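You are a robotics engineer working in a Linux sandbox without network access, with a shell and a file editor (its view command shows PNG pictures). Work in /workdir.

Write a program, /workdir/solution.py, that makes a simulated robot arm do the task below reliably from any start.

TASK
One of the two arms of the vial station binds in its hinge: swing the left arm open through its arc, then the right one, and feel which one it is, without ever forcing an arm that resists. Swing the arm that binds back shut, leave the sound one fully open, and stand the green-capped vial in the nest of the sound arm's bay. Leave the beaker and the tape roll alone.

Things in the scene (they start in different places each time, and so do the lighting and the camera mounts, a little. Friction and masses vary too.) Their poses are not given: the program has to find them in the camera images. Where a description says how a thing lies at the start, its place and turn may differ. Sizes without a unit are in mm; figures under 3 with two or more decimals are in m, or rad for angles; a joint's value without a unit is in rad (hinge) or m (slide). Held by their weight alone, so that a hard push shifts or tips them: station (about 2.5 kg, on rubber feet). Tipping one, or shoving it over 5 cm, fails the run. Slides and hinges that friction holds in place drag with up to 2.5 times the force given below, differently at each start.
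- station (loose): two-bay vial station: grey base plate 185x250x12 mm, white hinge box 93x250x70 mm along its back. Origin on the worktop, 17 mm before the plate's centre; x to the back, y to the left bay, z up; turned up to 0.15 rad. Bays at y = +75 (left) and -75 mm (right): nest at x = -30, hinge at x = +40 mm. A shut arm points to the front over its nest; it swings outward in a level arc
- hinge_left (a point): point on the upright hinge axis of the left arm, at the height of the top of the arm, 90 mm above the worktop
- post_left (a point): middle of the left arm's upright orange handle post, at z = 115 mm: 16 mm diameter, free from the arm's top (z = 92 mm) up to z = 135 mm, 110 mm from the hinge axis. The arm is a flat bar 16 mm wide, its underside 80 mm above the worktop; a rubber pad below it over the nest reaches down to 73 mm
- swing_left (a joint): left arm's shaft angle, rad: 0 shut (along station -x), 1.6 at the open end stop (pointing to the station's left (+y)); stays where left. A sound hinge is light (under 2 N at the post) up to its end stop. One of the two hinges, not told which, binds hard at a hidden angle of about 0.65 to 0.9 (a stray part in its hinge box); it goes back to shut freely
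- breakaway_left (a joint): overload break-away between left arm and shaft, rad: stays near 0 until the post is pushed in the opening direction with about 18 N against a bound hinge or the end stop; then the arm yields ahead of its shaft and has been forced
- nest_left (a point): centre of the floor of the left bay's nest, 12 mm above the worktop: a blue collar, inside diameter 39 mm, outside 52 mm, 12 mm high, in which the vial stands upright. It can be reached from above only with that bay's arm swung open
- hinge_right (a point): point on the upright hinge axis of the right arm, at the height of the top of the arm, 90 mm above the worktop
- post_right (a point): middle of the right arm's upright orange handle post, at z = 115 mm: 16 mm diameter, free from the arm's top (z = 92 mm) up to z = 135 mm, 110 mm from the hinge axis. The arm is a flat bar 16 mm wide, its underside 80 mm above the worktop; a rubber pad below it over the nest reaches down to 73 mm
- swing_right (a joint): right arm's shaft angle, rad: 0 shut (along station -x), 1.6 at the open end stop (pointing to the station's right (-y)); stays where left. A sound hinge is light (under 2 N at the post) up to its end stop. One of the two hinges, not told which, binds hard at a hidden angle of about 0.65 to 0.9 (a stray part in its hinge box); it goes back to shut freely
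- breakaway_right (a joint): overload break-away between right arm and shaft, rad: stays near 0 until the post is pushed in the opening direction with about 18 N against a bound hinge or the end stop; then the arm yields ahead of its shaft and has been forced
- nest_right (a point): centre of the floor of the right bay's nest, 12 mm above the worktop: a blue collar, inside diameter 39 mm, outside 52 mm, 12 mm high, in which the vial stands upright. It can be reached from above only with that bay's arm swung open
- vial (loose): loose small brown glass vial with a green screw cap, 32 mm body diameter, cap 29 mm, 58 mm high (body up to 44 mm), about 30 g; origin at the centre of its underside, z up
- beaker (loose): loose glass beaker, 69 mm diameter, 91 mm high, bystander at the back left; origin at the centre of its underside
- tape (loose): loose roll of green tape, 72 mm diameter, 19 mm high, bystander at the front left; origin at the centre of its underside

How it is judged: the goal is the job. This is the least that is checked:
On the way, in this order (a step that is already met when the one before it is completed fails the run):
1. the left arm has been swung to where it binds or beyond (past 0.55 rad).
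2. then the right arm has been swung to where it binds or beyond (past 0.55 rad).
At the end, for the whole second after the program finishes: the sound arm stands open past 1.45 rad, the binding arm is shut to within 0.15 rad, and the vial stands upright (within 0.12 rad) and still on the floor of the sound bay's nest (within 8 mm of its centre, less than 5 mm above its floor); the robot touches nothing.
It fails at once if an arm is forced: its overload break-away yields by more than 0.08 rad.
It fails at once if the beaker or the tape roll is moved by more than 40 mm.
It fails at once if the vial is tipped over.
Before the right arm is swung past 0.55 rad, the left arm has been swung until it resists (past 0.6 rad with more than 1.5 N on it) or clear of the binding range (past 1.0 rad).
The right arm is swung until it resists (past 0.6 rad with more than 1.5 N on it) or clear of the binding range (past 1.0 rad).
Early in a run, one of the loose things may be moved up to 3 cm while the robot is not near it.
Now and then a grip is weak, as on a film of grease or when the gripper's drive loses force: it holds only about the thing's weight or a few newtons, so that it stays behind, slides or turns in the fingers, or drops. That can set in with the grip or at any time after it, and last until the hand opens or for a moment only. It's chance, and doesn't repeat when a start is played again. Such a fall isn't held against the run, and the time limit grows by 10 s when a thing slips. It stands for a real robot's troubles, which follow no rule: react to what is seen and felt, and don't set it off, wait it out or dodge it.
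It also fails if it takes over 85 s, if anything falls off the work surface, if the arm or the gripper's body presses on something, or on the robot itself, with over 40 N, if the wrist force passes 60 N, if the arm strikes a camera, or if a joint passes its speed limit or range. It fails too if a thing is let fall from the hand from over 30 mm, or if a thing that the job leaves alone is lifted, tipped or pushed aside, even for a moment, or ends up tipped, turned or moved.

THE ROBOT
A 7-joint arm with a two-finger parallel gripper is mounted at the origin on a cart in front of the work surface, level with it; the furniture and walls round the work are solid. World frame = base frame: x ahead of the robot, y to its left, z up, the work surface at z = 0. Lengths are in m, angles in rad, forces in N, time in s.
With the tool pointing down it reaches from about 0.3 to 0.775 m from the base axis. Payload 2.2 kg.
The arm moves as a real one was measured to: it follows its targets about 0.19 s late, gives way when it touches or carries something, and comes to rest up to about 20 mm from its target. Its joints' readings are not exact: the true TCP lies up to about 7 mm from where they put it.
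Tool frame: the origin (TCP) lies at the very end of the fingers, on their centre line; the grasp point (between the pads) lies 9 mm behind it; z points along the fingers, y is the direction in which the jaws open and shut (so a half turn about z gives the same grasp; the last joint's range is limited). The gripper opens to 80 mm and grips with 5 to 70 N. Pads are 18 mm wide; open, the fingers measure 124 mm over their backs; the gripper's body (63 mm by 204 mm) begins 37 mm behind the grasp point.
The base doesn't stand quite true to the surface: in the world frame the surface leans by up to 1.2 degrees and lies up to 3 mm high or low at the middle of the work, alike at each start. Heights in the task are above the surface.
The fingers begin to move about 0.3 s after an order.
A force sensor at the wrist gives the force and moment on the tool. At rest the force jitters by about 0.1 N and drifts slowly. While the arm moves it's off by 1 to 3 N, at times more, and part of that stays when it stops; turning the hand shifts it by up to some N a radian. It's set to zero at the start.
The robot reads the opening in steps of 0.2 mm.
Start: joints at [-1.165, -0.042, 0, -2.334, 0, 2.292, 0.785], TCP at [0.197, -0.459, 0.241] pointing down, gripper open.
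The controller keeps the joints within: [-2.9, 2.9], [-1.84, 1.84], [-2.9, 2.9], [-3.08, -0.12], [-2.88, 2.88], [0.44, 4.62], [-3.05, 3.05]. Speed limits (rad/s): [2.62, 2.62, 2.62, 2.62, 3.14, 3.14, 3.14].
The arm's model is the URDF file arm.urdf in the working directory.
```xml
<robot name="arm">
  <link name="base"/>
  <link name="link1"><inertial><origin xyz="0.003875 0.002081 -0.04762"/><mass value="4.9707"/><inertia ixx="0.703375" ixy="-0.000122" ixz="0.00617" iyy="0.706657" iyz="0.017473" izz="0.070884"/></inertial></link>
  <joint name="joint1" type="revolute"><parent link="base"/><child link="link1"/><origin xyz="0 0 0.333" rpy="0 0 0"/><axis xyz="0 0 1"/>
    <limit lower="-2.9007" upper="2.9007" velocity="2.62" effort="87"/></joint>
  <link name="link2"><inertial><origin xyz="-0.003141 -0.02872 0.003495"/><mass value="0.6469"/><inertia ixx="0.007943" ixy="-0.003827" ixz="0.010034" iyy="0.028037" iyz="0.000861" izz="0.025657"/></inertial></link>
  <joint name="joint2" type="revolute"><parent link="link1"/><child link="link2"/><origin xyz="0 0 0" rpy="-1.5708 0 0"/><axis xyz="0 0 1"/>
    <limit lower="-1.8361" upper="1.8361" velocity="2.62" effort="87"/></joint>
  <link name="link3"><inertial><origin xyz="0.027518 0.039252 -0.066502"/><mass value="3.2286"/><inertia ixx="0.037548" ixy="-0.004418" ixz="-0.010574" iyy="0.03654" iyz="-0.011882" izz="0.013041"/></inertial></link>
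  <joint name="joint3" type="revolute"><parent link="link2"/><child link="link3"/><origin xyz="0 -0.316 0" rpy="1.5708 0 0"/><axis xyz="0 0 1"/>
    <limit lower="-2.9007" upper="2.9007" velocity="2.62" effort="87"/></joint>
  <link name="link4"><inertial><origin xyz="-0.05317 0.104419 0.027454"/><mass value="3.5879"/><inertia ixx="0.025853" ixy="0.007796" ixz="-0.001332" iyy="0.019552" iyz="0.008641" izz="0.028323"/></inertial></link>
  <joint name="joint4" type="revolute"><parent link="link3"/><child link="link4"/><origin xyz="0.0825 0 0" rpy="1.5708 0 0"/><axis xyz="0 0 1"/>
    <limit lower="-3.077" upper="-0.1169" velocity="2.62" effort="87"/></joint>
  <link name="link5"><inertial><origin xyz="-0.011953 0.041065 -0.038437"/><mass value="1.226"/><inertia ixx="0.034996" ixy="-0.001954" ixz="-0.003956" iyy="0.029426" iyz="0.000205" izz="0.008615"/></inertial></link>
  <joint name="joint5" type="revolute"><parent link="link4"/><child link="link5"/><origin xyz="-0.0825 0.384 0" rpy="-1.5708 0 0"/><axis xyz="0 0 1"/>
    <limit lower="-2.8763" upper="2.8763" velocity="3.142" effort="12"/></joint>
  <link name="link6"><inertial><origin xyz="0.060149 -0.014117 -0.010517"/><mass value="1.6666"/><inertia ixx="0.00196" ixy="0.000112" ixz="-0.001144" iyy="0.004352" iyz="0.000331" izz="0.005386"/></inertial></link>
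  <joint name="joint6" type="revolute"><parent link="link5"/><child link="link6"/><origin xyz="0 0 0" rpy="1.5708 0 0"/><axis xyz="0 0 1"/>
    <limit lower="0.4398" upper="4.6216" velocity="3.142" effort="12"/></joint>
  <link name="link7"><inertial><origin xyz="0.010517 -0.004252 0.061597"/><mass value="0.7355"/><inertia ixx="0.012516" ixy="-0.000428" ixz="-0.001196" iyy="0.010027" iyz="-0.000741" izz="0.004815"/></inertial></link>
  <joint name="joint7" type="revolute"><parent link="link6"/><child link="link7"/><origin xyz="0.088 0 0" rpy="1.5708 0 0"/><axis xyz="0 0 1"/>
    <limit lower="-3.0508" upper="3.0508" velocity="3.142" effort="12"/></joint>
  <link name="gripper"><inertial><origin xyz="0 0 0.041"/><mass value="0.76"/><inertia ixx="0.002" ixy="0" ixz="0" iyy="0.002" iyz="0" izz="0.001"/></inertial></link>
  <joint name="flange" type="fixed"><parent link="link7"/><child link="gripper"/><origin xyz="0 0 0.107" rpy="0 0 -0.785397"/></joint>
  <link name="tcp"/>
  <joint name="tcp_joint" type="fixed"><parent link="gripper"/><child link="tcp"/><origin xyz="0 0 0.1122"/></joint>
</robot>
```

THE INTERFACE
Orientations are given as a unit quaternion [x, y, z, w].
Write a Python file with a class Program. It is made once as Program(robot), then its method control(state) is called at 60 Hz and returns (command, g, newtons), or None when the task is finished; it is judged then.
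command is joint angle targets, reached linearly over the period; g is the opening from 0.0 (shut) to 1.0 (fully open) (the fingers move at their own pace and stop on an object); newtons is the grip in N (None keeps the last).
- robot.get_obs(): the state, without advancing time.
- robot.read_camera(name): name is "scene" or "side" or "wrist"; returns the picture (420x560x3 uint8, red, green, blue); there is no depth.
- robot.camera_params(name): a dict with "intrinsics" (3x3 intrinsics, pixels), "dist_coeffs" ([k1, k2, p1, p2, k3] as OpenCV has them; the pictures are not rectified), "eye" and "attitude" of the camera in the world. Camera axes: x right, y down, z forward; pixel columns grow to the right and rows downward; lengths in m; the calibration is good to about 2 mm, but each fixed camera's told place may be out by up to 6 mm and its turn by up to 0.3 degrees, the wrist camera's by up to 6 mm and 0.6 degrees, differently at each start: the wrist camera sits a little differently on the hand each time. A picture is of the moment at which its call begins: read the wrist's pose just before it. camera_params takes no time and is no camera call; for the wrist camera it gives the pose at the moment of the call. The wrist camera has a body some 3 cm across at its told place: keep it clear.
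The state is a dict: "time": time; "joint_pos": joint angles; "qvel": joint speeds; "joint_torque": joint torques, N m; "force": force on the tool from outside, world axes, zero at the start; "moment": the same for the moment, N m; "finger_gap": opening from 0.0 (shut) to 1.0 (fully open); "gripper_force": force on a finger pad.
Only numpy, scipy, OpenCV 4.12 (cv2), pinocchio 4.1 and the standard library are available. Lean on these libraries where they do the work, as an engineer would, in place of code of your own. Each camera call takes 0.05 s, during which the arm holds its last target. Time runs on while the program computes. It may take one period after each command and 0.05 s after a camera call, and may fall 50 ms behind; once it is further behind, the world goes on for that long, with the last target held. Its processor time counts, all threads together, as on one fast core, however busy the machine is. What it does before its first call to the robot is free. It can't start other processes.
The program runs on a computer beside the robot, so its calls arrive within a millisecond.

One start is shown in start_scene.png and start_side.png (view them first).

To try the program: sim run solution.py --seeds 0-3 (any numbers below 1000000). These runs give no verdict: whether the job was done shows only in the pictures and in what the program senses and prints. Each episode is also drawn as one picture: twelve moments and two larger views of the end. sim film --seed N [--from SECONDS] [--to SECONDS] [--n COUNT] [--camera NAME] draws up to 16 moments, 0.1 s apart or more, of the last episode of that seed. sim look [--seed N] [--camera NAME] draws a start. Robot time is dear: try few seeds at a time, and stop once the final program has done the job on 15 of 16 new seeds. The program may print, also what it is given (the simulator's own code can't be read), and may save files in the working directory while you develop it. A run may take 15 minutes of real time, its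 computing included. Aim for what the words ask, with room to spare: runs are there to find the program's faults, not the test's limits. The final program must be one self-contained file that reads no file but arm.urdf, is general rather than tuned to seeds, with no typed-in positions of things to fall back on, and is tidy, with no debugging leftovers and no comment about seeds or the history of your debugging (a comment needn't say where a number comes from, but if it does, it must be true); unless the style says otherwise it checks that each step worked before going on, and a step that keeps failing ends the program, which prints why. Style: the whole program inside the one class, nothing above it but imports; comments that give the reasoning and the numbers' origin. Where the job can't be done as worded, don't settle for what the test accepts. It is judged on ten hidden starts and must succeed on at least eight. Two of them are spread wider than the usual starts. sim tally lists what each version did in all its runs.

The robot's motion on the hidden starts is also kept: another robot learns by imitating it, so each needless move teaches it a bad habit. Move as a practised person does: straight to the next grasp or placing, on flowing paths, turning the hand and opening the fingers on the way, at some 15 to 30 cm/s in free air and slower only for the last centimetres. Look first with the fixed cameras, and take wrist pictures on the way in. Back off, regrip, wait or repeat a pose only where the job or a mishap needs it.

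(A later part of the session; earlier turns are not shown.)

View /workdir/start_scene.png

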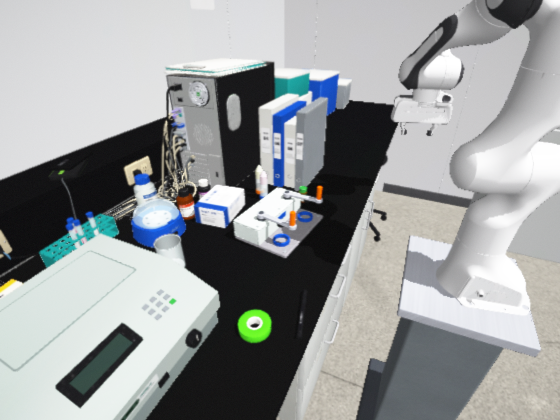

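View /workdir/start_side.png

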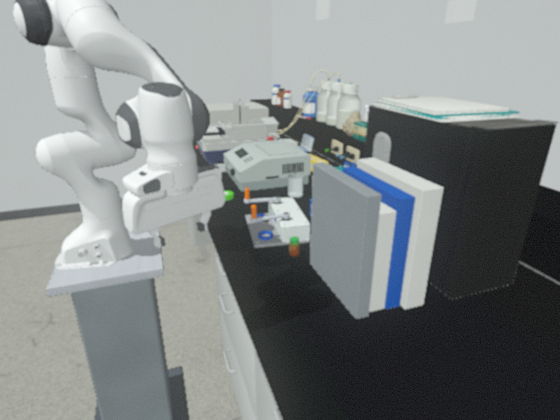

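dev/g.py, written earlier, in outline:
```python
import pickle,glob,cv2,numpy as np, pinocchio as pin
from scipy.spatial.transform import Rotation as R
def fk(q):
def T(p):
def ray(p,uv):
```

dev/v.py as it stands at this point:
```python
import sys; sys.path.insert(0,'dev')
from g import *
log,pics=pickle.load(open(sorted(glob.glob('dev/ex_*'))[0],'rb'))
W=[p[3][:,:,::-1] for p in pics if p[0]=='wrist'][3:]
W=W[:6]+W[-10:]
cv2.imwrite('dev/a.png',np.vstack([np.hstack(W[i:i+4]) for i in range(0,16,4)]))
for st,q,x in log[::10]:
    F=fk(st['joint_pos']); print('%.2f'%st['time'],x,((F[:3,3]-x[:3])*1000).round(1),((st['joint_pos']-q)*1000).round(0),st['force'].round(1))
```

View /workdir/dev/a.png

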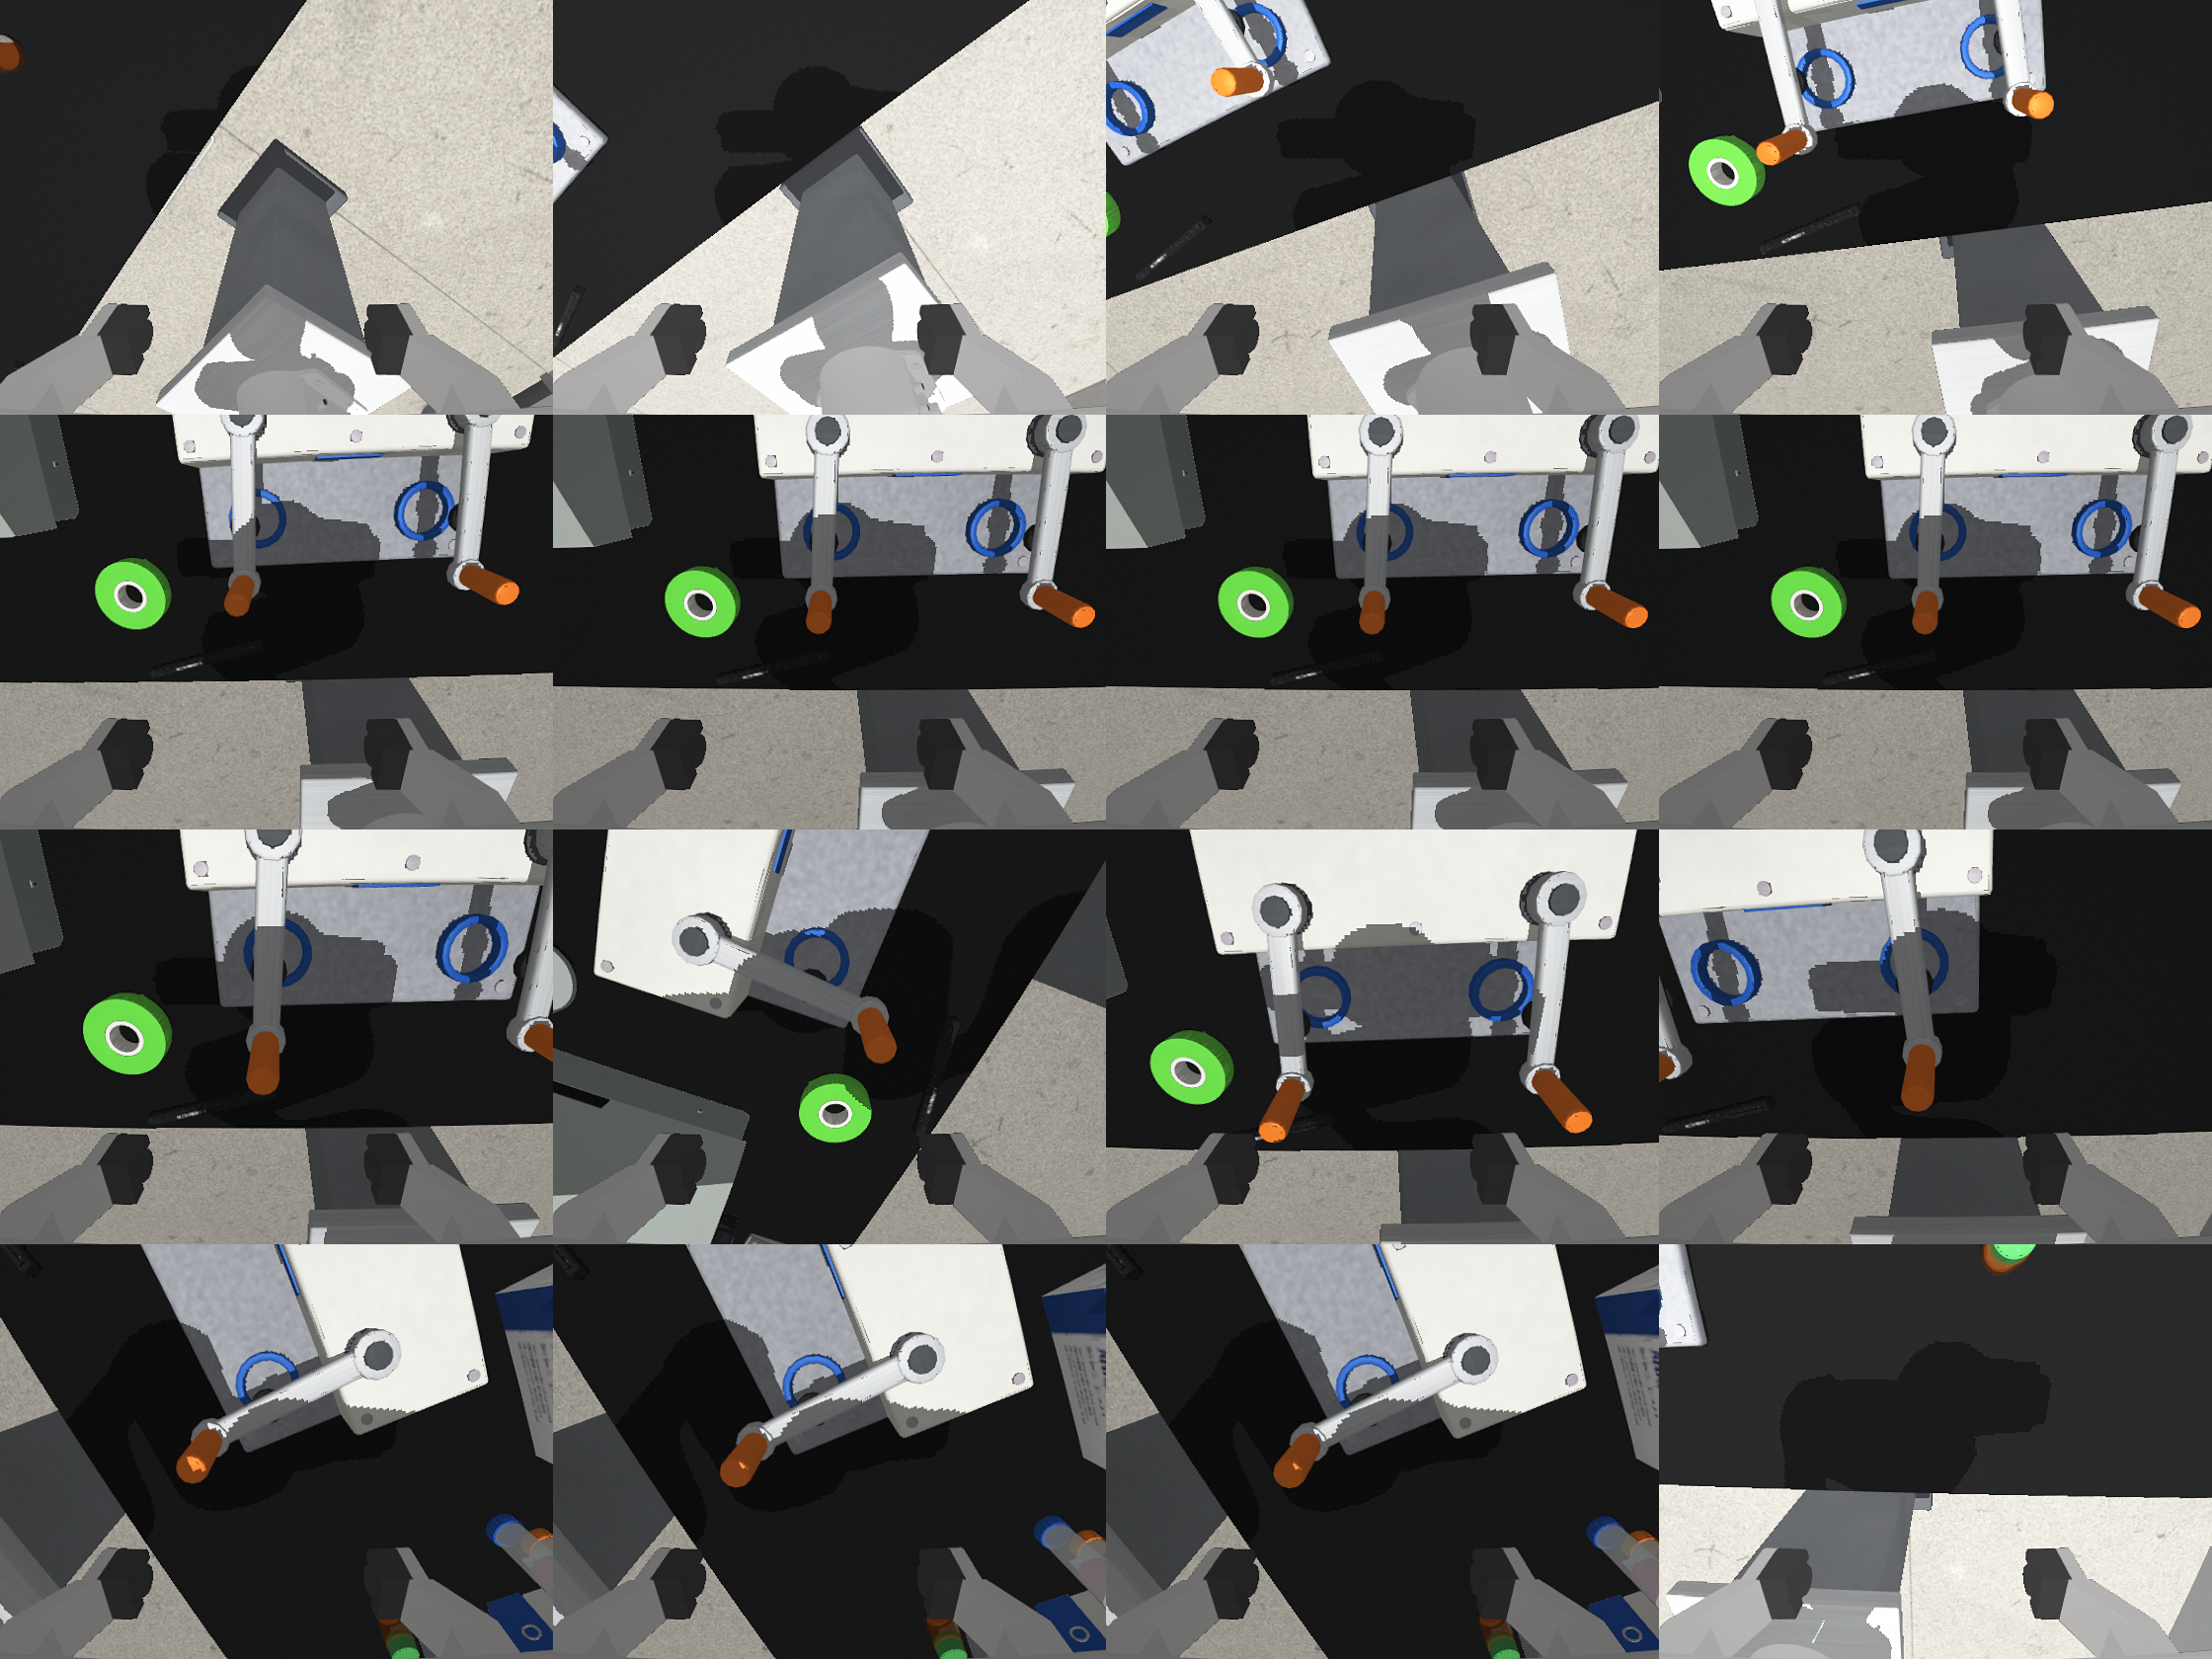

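```bash
cd /workdir; cat > dev/id.py <<'E'
import sys; sys.path.insert(0,'dev')
from g import *
from scipy.optimize import least_squares
from scipy.signal import savgol_filter as sg
S=[]
for f in sorted(glob.glob('dev/ex_*')):
    log,pics=pickle.load(open(f,'rb'))
    t=np.array([l[0]['time'] for l in log]); q=np.array([l[0]['joint_pos'] for l in log]); c=np.array([l[1] for l in log]); v=np.array([l[0]['qvel'] for l in log]); tau=np.array([l[0]['joint_torque'] for l in log])
    tt=np.arange(0.2,t[-1]-.1,1/60)
    # command held during camera calls
    tc=np.ravel(np.c_[t+1/60,np.r_[t[1:],t[-1]+1]+1e-6]); cc=np.repeat(c,2,0); o=np.argsort(tc,kind='stable')
    I=lambda t,a,tt:np.array([np.interp(tt,t,x) for x in a.T]).T
    Q=I(t,q,tt);V=sg(Q,7,3,deriv=1,delta=1/60,axis=0);A=sg(Q,9,3,deriv=2,delta=1/60,axis=0)
    J=np.array([pin.computeFrameJacobian(m,da,x,m.getFrameId('gripper'),pin.LOCAL_WORLD_ALIGNED).copy() for x in Q])
    dyn=np.array([pin.rnea(m,da,a,b,d).copy()-pin.computeGeneralizedGravity(m,da,a) for a,b,d in zip(Q,V,A)])
    G=np.array([pin.computeGeneralizedGravity(m,da,a).copy() for a in Q])
    S.append((tt,Q,V,A,J,dyn,tc[o],cc[o],I(t,tau,tt)-G))
for dl in (0,.017,.033,.05,.067):
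  for s in S[:1]:
    tt,Q,V,A,J,dyn,tc,cc,tm=s
    E=sg(I(tc,cc,tt-dl),7,3,axis=0)-Q
    print('delay',dl)
    for j in (0,1,3,5,6):
        mv=abs(V[:,j])>.02
        X=np.c_[V[:,j],np.sign(V[:,j]),A[:,j],np.ones(len(tt))][mv]; w=np.linalg.lstsq(X,E[mv,j],rcond=None)[0]
        print(j,w,np.std(X@w-E[mv,j]).round(4))
    Kq=np.array([40,30,50,25,35,25,10.]);Dq=np.array([4,6,5,5,3,2,1.])
    JJ=lambda k,X:np.einsum('nij,i,nik,nk->nj',J,np.repeat(k,3),J,X)
    for kx in ((750,15),(400,15)):
      u=Kq*E+JJ(kx,E)-Dq*V-JJ((37,2),V)-dyn
      for j in (0,1,3,5,6):
        mv=abs(V[:,j])>.02
        X=np.c_[V[:,j],np.sign(V[:,j]),A[:,j],np.ones(len(tt))][mv]; w=np.linalg.lstsq(X,u[mv,j],rcond=None)[0]
        print('  tq',kx,j,w,np.std(X@w-u[mv,j]).round(3))
print(S[0][-1][::40].round(2))
E
python3 dev/id.py
```

```text
delay 0
0 [0.164  0.0084 0.0123 0.0031] 0.0084
1 [ 0.2338  0.018   0.0306 -0.0167] 0.0066
3 [ 0.2166  0.0223  0.0214 -0.0049] 0.0063
5 [ 0.1525  0.0232  0.0123 -0.0023] 0.0061
6 [0.1785 0.0175 0.0113 0.0011] 0.0089
  tq (750, 15) 0 [16.3673  1.9688  2.0968 -0.1907] 2.182
  tq (750, 15) 1 [ 3.6604  1.4595  1.3866 -2.2786] 1.085
  tq (750, 15) 3 [10.1875  1.5876  1.5364  1.4779] 0.542
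  tq (750, 15) 5 [-0.3489  0.6892 -0.3125  0.379 ] 0.95
  tq (750, 15) 6 [1.5437 0.2753 0.258  0.0103] 0.4
  tq (400, 15) 0 [7.968  0.7065 0.9412 0.0127] 1.316
  tq (400, 15) 1 [ 2.2208  1.0685  0.8885 -1.5615] 0.32
  tq (400, 15) 3 [3.8653 0.9925 0.8711 0.8164] 0.319
  tq (400, 15) 5 [0.7401 0.7566 0.0728 0.2207] 0.253
  tq (400, 15) 6 [1.5437 0.2753 0.258  0.0103] 0.4
delay 0.017
0 [0.1485 0.0081 0.011  0.0028] 0.0067
1 [ 0.2205  0.0179  0.027  -0.0168] 0.0059
3 [ 0.2033  0.0218  0.0182 -0.0049] 0.0057
5 [ 0.1422  0.0231  0.0106 -0.0024] 0.0059
6 [0.1631 0.0168 0.0086 0.0012] 0.0084
  tq (750, 15) 0 [13.6069  1.8759  1.7623 -0.1488] 1.72
  tq (750, 15) 1 [ 3.2405  1.4303  1.232  -2.2951] 0.966
  tq (750, 15) 3 [8.8419 1.5393 1.2099 1.4457] 0.447
  tq (750, 15) 5 [-0.5381  0.6805 -0.2813  0.3643] 0.834
  tq (750, 15) 6 [1.1234 0.3129 0.1944 0.0205] 0.295
  tq (400, 15) 0 [6.0176 0.7178 0.7313 0.0365] 0.993
  tq (400, 15) 1 [ 1.8118  1.051   0.756  -1.5716] 0.257
  tq (400, 15) 3 [2.9924 0.9615 0.6595 0.7984] 0.252
  tq (400, 15) 5 [0.5179 0.7514 0.0705 0.2119] 0.193
  tq (400, 15) 6 [1.1234 0.3129 0.1944 0.0205] 0.295
delay 0.033
0 [0.1337 0.0078 0.0098 0.0026] 0.0051
1 [ 0.2077  0.0177  0.0238 -0.0168] 0.0054
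3 [ 0.1904  0.0214  0.0153 -0.005 ] 0.0053
5 [ 0.1317  0.0231  0.0091 -0.0025] 0.0057
6 [0.1482 0.0163 0.0063 0.0013] 0.008
  tq (750, 15) 0 [10.9842  1.7911  1.4528 -0.1036] 1.286
  tq (750, 15) 1 [ 2.8256  1.4034  1.091  -2.3121] 0.857
  tq (750, 15) 3 [7.5401 1.4931 0.9123 1.4164] 0.363
  tq (750, 15) 5 [-0.6751  0.6703 -0.2559  0.3492] 0.724
  tq (750, 15) 6 [0.7173 0.3523 0.1392 0.0294] 0.197
  tq (400, 15) 0 [4.1643 0.731  0.5366 0.0624] 0.685
  tq (400, 15) 1 [ 1.4106  1.0347  0.6354 -1.5816] 0.206
  tq (400, 15) 3 [2.1479 0.9318 0.4665 0.7821] 0.191
  tq (400, 15) 5 [0.323  0.7452 0.0662 0.2029] 0.135
  tq (400, 15) 6 [0.7173 0.3523 0.1392 0.0294] 0.197
delay 0.05
0 [0.118  0.0075 0.0083 0.0023] 0.0037
1 [ 0.1937  0.0176  0.0204 -0.0169] 0.005
3 [ 0.1765  0.0209  0.0122 -0.005 ] 0.0051
5 [ 0.1202  0.023   0.0075 -0.0026] 0.0055
6 [0.132  0.0159 0.0042 0.0013] 0.0077
  tq (750, 15) 0 [ 8.189   1.7056  1.1039 -0.0503] 0.866
  tq (750, 15) 1 [ 2.368   1.3757  0.9466 -2.3316] 0.746
  tq (750, 15) 3 [6.1322 1.4435 0.6033 1.3862] 0.286
  tq (750, 15) 5 [-0.8145  0.6601 -0.2364  0.3335] 0.608
  tq (750, 15) 6 [0.2791 0.3978 0.086  0.0382] 0.094
  tq (400, 15) 0 [2.189  0.7484 0.3153 0.0932] 0.381
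  tq (400, 15) 1 [ 0.9713  1.0179  0.5118 -1.5929] 0.168
  tq (400, 15) 3 [1.2343 0.9    0.2662 0.7653] 0.133
  tq (400, 15) 5 [0.1139 0.7387 0.058  0.1935] 0.076
  tq (400, 15) 6 [0.2791 0.3978 0.086  0.0382] 0.094
delay 0.067
0 [0.1021 0.0072 0.0066 0.0021] 0.0029
1 [ 0.1795  0.0174  0.0172 -0.0169] 0.0048
3 [ 0.1622  0.0205  0.0092 -0.0051] 0.005
5 [ 0.1078  0.0229  0.006  -0.0027] 0.0053
6 [0.1156 0.0156 0.0022 0.0014] 0.0075
  tq (750, 15) 0 [5.3577 1.6303 0.7213 0.0106] 0.562
  tq (750, 15) 1 [ 1.8927  1.3484  0.8081 -2.3525] 0.643
  tq (750, 15) 3 [4.6922 1.3931 0.2983 1.3574] 0.233
  tq (750, 15) 5 [-0.9434  0.6496 -0.2214  0.3173] 0.494
  tq (750, 15) 6 [-0.1676  0.4471  0.0389  0.0462] 0.018
  tq (400, 15) 0 [0.1884 0.7733 0.0701 0.1289] 0.208
  tq (400, 15) 1 [ 0.5177  1.0012  0.3931 -1.6048] 0.162
  tq (400, 15) 3 [0.2999 0.8678 0.0684 0.7493] 0.097
  tq (400, 15) 5 [-0.0983  0.732   0.0476  0.1837] 0.038
  tq (400, 15) 6 [-0.1676  0.4471  0.0389  0.0462] 0.018
[[ 0.21 -0.79  0.21  0.29 -0.01  0.06 -0.06]
 [ 1.98 -3.85  1.59 -0.6  -0.04  0.62 -0.22]
 [-2.35 -1.43 -1.63  0.39  0.32  0.87  0.49]
 [ 0.22  0.98  0.08  2.27  0.33  0.88  0.38]
 [ 1.15 -1.04  0.49  1.87  0.15  0.42  0.19]
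 [ 1.04 -0.62  0.36  1.65 -0.   -0.33 -0.06]
 [ 1.05 -0.57  0.36  1.69  0.   -0.33 -0.06]
 [ 1.    0.71  0.33  0.37  0.02  0.7  -0.04]
 [ 1.02 -1.37  0.35  0.51 -0.02  0.87 -0.06]
 [ 1.03 -1.09  0.36  0.4  -0.03  0.83 -0.07]
 [ 1.39 -0.43  0.59  2.    0.09  0.59  0.6 ]
 [ 1.12 -0.76  0.45  1.74  0.01 -0.52  0.38]
 [ 1.07 -0.64  0.34  1.85  0.21 -0.5   0.44]
 [ 0.99 -0.68  0.32  1.78  0.09 -0.5   0.16]
 [-0.49 -2.74 -0.23 -0.16  0.04 -0.25 -0.55]
 [ 0.16 -2.31  0.34 -0.13 -0.02  0.27 -0.38]
 [-0.03 -2.47  0.29 -0.16 -0.17  0.31 -0.45]
 [-1.6  -2.63 -0.92 -0.56 -0.15  0.44 -0.47]
 [ 1.64 -2.17  1.5   0.14 -0.2   0.84 -0.41]
 [ 0.67 -2.2   0.88 -0.26 -0.19  0.79 -0.42]
 [-0.51 -2.27  0.03  0.71 -0.15  0.79 -0.6 ]
 [-0.2  -0.08  0.15  1.42  0.05 -0.34 -0.42]
 [-0.17 -0.54  0.28  1.57 -0.2  -0.61 -0.43]
 [-0.17 -0.52  0.29  1.57 -0.21 -0.6  -0.45]
 [-0.2  -0.58  0.25  1.57 -0.21 -0.67 -0.44]
 [ 0.18 -0.52  0.52  1.58 -0.21 -0.69 -0.41]
 [ 1.06 -0.49  1.08  1.57 -0.21 -0.68 -0.31]
 [-1.55 -1.04 -0.99  0.69  0.27 -0.7   0.56]
 [-0.47 -2.27 -0.19 -0.36 -0.01 -0.68  0.5 ]
 [ 0.23 -2.19  0.57 -0.33  0.13 -0.74  0.41]]
```

```bash
cd /workdir; cat > dev/id2.py <<'E'
exec(open('dev/id.py').read().split('for dl in')[0])
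for s in S:
  tt,Q,V,A,J,dyn,tc,cc,tm=s
  for off in (0,.1122):
    Jo=np.array([pin.computeFrameJacobian(m,da,x,m.getFrameId('gripper' if off==0 else 'tcp'),pin.LOCAL_WORLD_ALIGNED).copy() for x in Q])
    def res(p):
        E=sg(I(tc,cc,tt-p[0]),7,3,axis=0)-Q
        Kq=np.array([40,30,50,25,35,25,10.]);Dq=np.array([4,6,5,5,3,2,1.])
        JJ=lambda k,X:np.einsum('nij,i,nik,nk->nj',Jo,np.repeat(k,3),Jo,X)
        u=Kq*E+JJ(p[1:3],E)-Dq*V-JJ(p[3:5],V)-dyn
        r=[];res.w=[]
        for j in (0,1,3,5,6):
            mv=abs(V[:,j])>.02
            X=np.c_[V[:,j],np.sign(V[:,j]),A[:,j],np.ones(len(tt))][mv]; w=np.linalg.lstsq(X,u[mv,j],rcond=None)[0]
            r.append(X@w-u[mv,j]); res.w.append(np.r_[j,w,r[-1].std()])
        return np.concatenate(r)
    o=least_squares(res,[.065,400,15,37,2],x_scale=[.01,50,2,5,.5],diff_step=1e-3); res(o.x); print(off,o.x,o.cost); print(np.array(res.w))
  st=np.abs(V).max(1)<.005
  E=I(tc,cc,tt-.066)-Q
  u=np.array([40,30,50,25,35,25,10.])*E+np.einsum('nij,i,nik,nk->nj',J,np.repeat([400,15],3),J,E)
  print(np.c_[u,tm][::60].round(2))
E
python3 dev/id2.py
```

```text
0 [  0.0642 280.3541  12.8483  22.3282   1.7548] 14.51280124578797
[[ 0.      0.8882  0.6933 -0.081   0.0752  0.1869]
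 [ 1.      0.2955  0.8718  0.2031 -1.273   0.1306]
 [ 3.      0.3357  0.7505  0.0868  0.531   0.0945]
 [ 5.      0.006   0.7169  0.0892  0.1271  0.0369]
 [ 6.     -0.103   0.4078  0.0427  0.0418  0.0161]]
0.1122 [  0.0643 183.6783   7.7155  14.7345   1.0627] 18.490990955701047
[[ 0.      0.6953  0.5311 -0.2673  0.0723  0.194 ]
 [ 1.     -0.5982  0.6556 -0.0461 -0.964   0.1261]
 [ 3.      0.2765  0.7137  0.1514  0.3633  0.1349]
 [ 5.      0.7448  0.6649  0.0647  0.0646  0.126 ]
 [ 6.     -0.0004  0.3094  0.0336  0.0309  0.0338]]
[[-0.   -0.   -0.    0.    0.    0.    0.    0.21 -0.79  0.21  0.29 -0.01  0.06 -0.06]
 [ 9.08 -5.98  6.31 -4.95 -0.33  0.21 -0.75  3.19 -3.31  2.36 -1.19  0.1   0.65  0.06]
 [11.37  2.12  6.01  4.16 -0.36  1.59 -0.52  0.22  0.98  0.08  2.27  0.33  0.88  0.38]
 [ 1.34 -0.21  0.53  2.7  -0.03  0.04 -0.04  0.16 -1.26 -0.26  1.22  0.09 -0.25  0.09]
 [ 0.81 -0.87  0.14  1.68 -0.01 -0.24 -0.01  1.05 -0.57  0.36  1.69  0.   -0.33 -0.06]
 [ 0.81  2.19  0.14 -1.48 -0.02  1.   -0.01  1.01 -0.65  0.33 -0.08 -0.02  0.84 -0.05]
 [ 0.81 -1.36  0.14  0.38 -0.03  0.92 -0.01  1.03 -1.09  0.36  0.4  -0.03  0.83 -0.07]
 [-1.26 -0.15 -2.04  3.2   1.97  0.05  4.41  1.12 -0.25  0.45  1.73 -0.   -0.29  0.49]
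 [ 0.77 -0.86  0.06  1.78  0.19 -0.48  0.5   1.07 -0.64  0.34  1.85  0.21 -0.5   0.44]
 [-0.77 -1.23 -0.5   0.55 -0.98 -0.51 -2.27 -1.07 -1.05 -0.65  0.64 -0.09 -0.52 -0.59]
 [-0.03 -2.94  0.47 -0.58 -0.88  0.29 -2.03  0.16 -2.31  0.34 -0.13 -0.02  0.27 -0.38]
 [-0.29 -2.72  0.04 -0.16 -0.16  0.41 -0.4  -0.02 -2.45  0.29 -0.15 -0.17  0.33 -0.44]
 [-1.13 -2.97 -0.45 -1.18 -0.17  0.87 -0.48  1.64 -2.17  1.5   0.14 -0.2   0.84 -0.41]
 [ 0.44 -2.45  0.67 -0.21 -0.22  0.9  -0.44  0.69 -2.22  0.9  -0.24 -0.21  0.8  -0.48]
 [ 1.02 -0.69  1.65  2.43 -1.77 -0.02 -3.87 -0.2  -0.08  0.15  1.42  0.05 -0.34 -0.42]
 [-0.48 -0.68 -0.01  1.56 -0.16 -0.55 -0.39 -0.16 -0.51  0.28  1.57 -0.2  -0.61 -0.45]
 [-0.52 -0.67 -0.04  1.57 -0.16 -0.63 -0.39 -0.2  -0.58  0.25  1.57 -0.21 -0.67 -0.44]
 [ 0.79 -0.67  0.85  1.57 -0.15 -0.62 -0.28  1.07 -0.49  1.08  1.56 -0.19 -0.69 -0.33]
 [-2.39 -1.18 -1.68  0.63  0.43 -0.7   0.78 -1.55 -1.04 -0.99  0.69  0.27 -0.7   0.56]
 [-5.63 -2.87 -3.95 -0.61  1.32 -0.7   2.54  0.82 -1.78  0.84 -0.27 -0.02 -0.75  0.38]]
0 [  0.0644 274.0928  12.0396  21.5699   1.6462] 16.163109564882813
[[ 0.      0.8685  0.6832 -0.0682  0.0842  0.1919]
 [ 1.      0.2967  0.8406  0.2102 -1.2173  0.1416]
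 [ 3.      0.3845  0.7322  0.0789  0.5137  0.1082]
 [ 5.      0.1294  0.714   0.0826  0.1058  0.044 ]
 [ 6.     -0.0911  0.3931  0.041   0.0398  0.018 ]]
0.1122 [  0.0648 169.516    8.4553  12.9206   1.1586] 20.636382895590177
[[ 0.      0.6838  0.5275 -0.2393  0.069   0.1973]
 [ 1.     -0.5359  0.6389 -0.031  -0.9221  0.139 ]
 [ 3.      0.2614  0.6567  0.1155  0.3603  0.1508]
 [ 5.      0.5462  0.712   0.0724  0.0347  0.1257]
 [ 6.     -0.0219  0.3255  0.0345  0.0317  0.032 ]]
[[ 0.   -0.    0.    0.   -0.    0.   -0.    0.2  -0.79  0.19  0.29  0.    0.04 -0.05]
 [ 9.01 -6.36  6.22 -5.42 -0.35  0.11 -0.79  3.16 -3.43  2.35 -1.28  0.08  0.62  0.02]
 [11.54  2.43  5.63  4.29 -0.32  1.68 -0.45  0.11  1.25 -0.03  2.3   0.32  0.91  0.39]
 [ 1.37 -0.17  0.48  2.75 -0.01  0.23  0.    0.2  -1.3  -0.32  1.21  0.11 -0.05  0.14]
 [ 0.83 -0.87  0.09  1.69  0.01 -0.06  0.03  1.04 -0.56  0.3   1.7   0.02 -0.13 -0.02]
 [ 0.83  2.16  0.1  -1.5  -0.    1.02  0.03  1.01 -0.67  0.28 -0.02  0.02  0.86 -0.01]
 [ 0.83 -1.33  0.1   0.38 -0.01  0.93  0.03  1.02 -1.05  0.27  0.4   0.01  0.86 -0.01]
 [-1.34 -0.12 -2.16  3.24  1.99  0.07  4.4   1.11 -0.22  0.38  1.76 -0.01 -0.27  0.49]
 [ 0.79 -0.85  0.02  1.78  0.19 -0.47  0.5   1.03 -0.63  0.26  1.87  0.2  -0.47  0.45]
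 [-0.61 -1.29 -0.41  0.36 -0.99 -0.51 -2.27 -1.   -1.1  -0.62  0.48 -0.09 -0.5  -0.6 ]
 [ 0.   -2.91  0.51 -0.66 -0.89  0.44 -2.03  0.11 -2.23  0.3  -0.07 -0.    0.43 -0.36]
 [-0.29 -2.65  0.04 -0.16 -0.17  0.58 -0.4  -0.05 -2.37  0.26 -0.15 -0.16  0.49 -0.45]
 [-1.12 -3.28 -0.39 -1.94 -0.17  0.81 -0.48  1.22 -1.6   1.14  0.44 -0.2   0.87 -0.4 ]
 [ 0.2  -2.05  0.49 -0.21 -0.22  0.91 -0.45  0.38 -1.78  0.68 -0.22 -0.21  0.83 -0.46]
 [ 0.98 -0.74  1.68  2.33 -1.81  0.14 -3.88 -0.28 -0.11  0.11  1.41  0.05 -0.15 -0.43]
 [-0.47 -0.6   0.02  1.52 -0.16 -0.33 -0.39 -0.22 -0.39  0.27  1.54 -0.21 -0.39 -0.45]
 [-0.63 -0.6  -0.09  1.53 -0.16 -0.43 -0.39 -0.36 -0.49  0.19  1.54 -0.2  -0.48 -0.44]
 [ 0.7  -0.54  0.81  1.53 -0.17 -0.45 -0.28  0.96 -0.36  1.06  1.53 -0.22 -0.52 -0.34]
 [-2.64 -0.97 -1.68  0.85  0.44 -0.57  0.73 -1.74 -0.77 -0.99  0.88  0.28 -0.62  0.53]
 [-5.73 -2.23 -3.95  1.7   1.35 -0.61  2.53  0.88 -2.04  0.89  1.47 -0.02 -0.74  0.41]]
```

```bash
cd /workdir; cat > dev/v.py <<'E'
import sys; sys.path.insert(0,'dev')
from g import *
d=D[0]
def proj(p,P):
    Tm=np.linalg.inv(T(p)); return cv2.projectPoints(np.array(P,float),cv2.Rodrigues(Tm[:3,:3])[0],Tm[:3,3],p['intrinsics'],p['dist_coeffs'])[0].reshape(-1,2)
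out=[]
for n,(x0,y0) in (('scene',(130,80)),('side',(210,110))):
    p,im=d[n]; s=4; I=cv2.resize(im[y0:y0+270,x0:x0+240,::-1],None,fx=s,fy=s,interpolation=cv2.INTER_CUBIC)
    for x in np.arange(.3,.81,.05):
        for y in np.arange(-.6,.51,.05):
            u=((proj(p,[[x,y,0]])[0]-(x0,y0)+.5)*s).astype(int); cv2.circle(I,tuple(map(int,u)),2,(0,0,255),-1)
            if round(x*100)%10==0 and round(y*100)%10==0: cv2.putText(I,'%.1f,%.1f'%(x,y),tuple(map(int,u)),0,.35,(0,255,255))
    out.append(I)
cv2.imwrite('dev/a.png',np.hstack(out))
E
python3 dev/v.py
cat > dev/pad.py <<'E'
import sys; sys.path.insert(0,'dev')
from g import *
from scipy.optimize import least_squares
from scipy.ndimage import map_coordinates as mc
d=D[1]; p=d['wrist'][0]; K=p['intrinsics']; dc=p['dist_coeffs']
M=np.linalg.inv(fk(d['obs']['joint_pos']))@T(p)
def proj(e,P):
    Rm=M[:3,:3]@R.from_rotvec(e[3:]).as_matrix(); X=(P-M[:3,3]-e[:3])@Rm; n=X[:,:2]/X[:,2:]; n=n*(1+dc[0]*(n*n).sum(1,keepdims=True)); return n*K[0,0]+K[:2,2]
def corners(g):
    w,za,zb,ya,yb,yc,w2,yd=g*1e-3
    c=np.array([[w,.042,za],[w,ya,za],[w2,yb,zb],[w2,yc,zb],[-w2,yd,zb],[-w2,.042,zb]]); return np.r_[c*[1,-1,1],c]
px=np.array([(140.3,312.8),(112.2,312.5),(90,343),(93.2,343.7),(105.3,381.8),(129.3,381.8),(359.2,312.5),(387.8,312.5),(401.3,343.3),(398.2,343.7),(390.3,382.6),(365.8,381.8)])-.5
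g0=np.array([8.75,0,-18,50,50,49,8.75,49.])
k=[1,2,3,4,7,8,9,10]
o=least_squares(lambda x:np.r_[(proj(x[:6],corners(x[6:]))-px)[k].ravel(),x[:3]/.003,x[3:6]/.005,(x[6:]-g0)/[.5,.5,2,5,5,5,.5,5]],np.r_[np.zeros(6),g0],x_scale='jac'); print(o.x,o.fun.round(1))
g=o.x[6:]
def edges(g):
    c=corners(g); u=np.linspace(.15,.85,8)[:,None]; E=[(0,1),(1,2),(3,4),(4,5)]
    P=[];N=[]
    for s in (0,6):
        ctr=proj(np.zeros(6),c[s:s+6]).mean(0)
        for a,b in E:
            P.append(c[s+a]+u*(c[s+b]-c[s+a])); q=proj(np.zeros(6),c[[s+a,s+b]]); t=q[1]-q[0]; n=np.array([t[1],-t[0]])/np.hypot(*t); n*=np.sign(n@(q.mean(0)-ctr)); N+= [n]*8
    return np.vstack(P),np.array(N)
P,N=edges(g)
ims=[d['wrist'][1] for d in D]
obs=[];es=[]
G=np.array(np.meshgrid(*[np.arange(-7,7.1,1)*1e-3]*3)).reshape(3,-1).T
for im in ims:
    gr=cv2.cvtColor(im,cv2.COLOR_RGB2GRAY).astype(np.float32); gb=cv2.GaussianBlur(np.log(gr+10),(0,0),1.2)
    S=lambda I,u:mc(I,[u[...,1],u[...,0]],order=1)
    U=proj(np.zeros(6),(P[None]-G[:,None]).reshape(-1,3)).reshape(len(G),-1,2)
    e=np.r_[G[(S(gb,U+2*N)-S(gb,U-2*N)).mean(1).argmax()],0,0,0]
    u=proj(e,P); s=np.arange(-4,4.01,.25); pr=S(cv2.GaussianBlur(gr,(0,0),.7),u[:,None]+s[None,:,None]*N[:,None]); dd=np.maximum(np.diff(pr,axis=1),0)**2
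    obs.append(u+N*((dd*(s[1:]-.125)).sum(1)/(dd.sum(1)+1e-6))[:,None]); es.append(e)
def res(x):
    Pp=edges(x[:8])[0]; E=x[8:].reshape(-1,6)
    return np.r_[np.concatenate([((proj(e,Pp)-o)*N).sum(1)/.5 for e,o in zip(E,obs)]),(E[:,:3]/.003).ravel(),(E[:,3:]/.004).ravel()]
o=least_squares(res,np.r_[g,np.ravel(es)],x_scale='jac',loss='soft_l1'); print(o.x[:8]); E=o.x[8:].reshape(-1,6); print((E*1000).round(1), np.median(abs(o.fun))*.5)
E
python3 dev/pad.py
```

View /workdir/dev/a.png

```text
[  0.0041   0.0043   0.0031   0.0021   0.0025   0.0018   8.4195  -0.2319 -15.6831  50.4018  49.9824  48.9404   8.9164  49.0985] [-0.3 -0.3  0.1  0.2  0.  -0.4  0.3  0.  -0.3 -0.3  0.1  0.4  0.   0.1  0.3 -0.   1.4  1.4  1.   0.4  0.5  0.4 -0.7 -0.5  1.2  0.1 -0.  -0.   0.3  0. ]
[  7.7247  -5.9647 -21.3602  48.6106  48.19    46.9729   8.4382  46.9759]
[[ 1.4 -2.3  1.7  0.2  6.4  5. ]
 [ 0.7  3.6  0.7  0.1  5.1  1.5]
 [ 2.8 -0.2 -0.7  1.1 -3.8 -4.7]
 [-2.1 -0.1  2.   0.6  1.3  1.9]
 [-5.  -2.2 -3.3 -1.1  5.6 -9.2]
 [-2.   0.  -4.9 -0.4  1.6  2.5]
 [-1.9 -1.6  3.9  0.2  0.6  2.7]
 [-1.5  1.8  0.9  0.2  2.   2.2]
 [-0.1  2.1  1.   0.1 -0.4 -9.4]
 [-1.3 -1.7  1.2 -0.6 -2.6 -0.6]
 [ 2.4  3.4 -2.8 -0.3  4.3  2.4]
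 [ 3.4 -1.4 -1.9  0.1 -0.8 -7.2]] 0.10450270486662884
```

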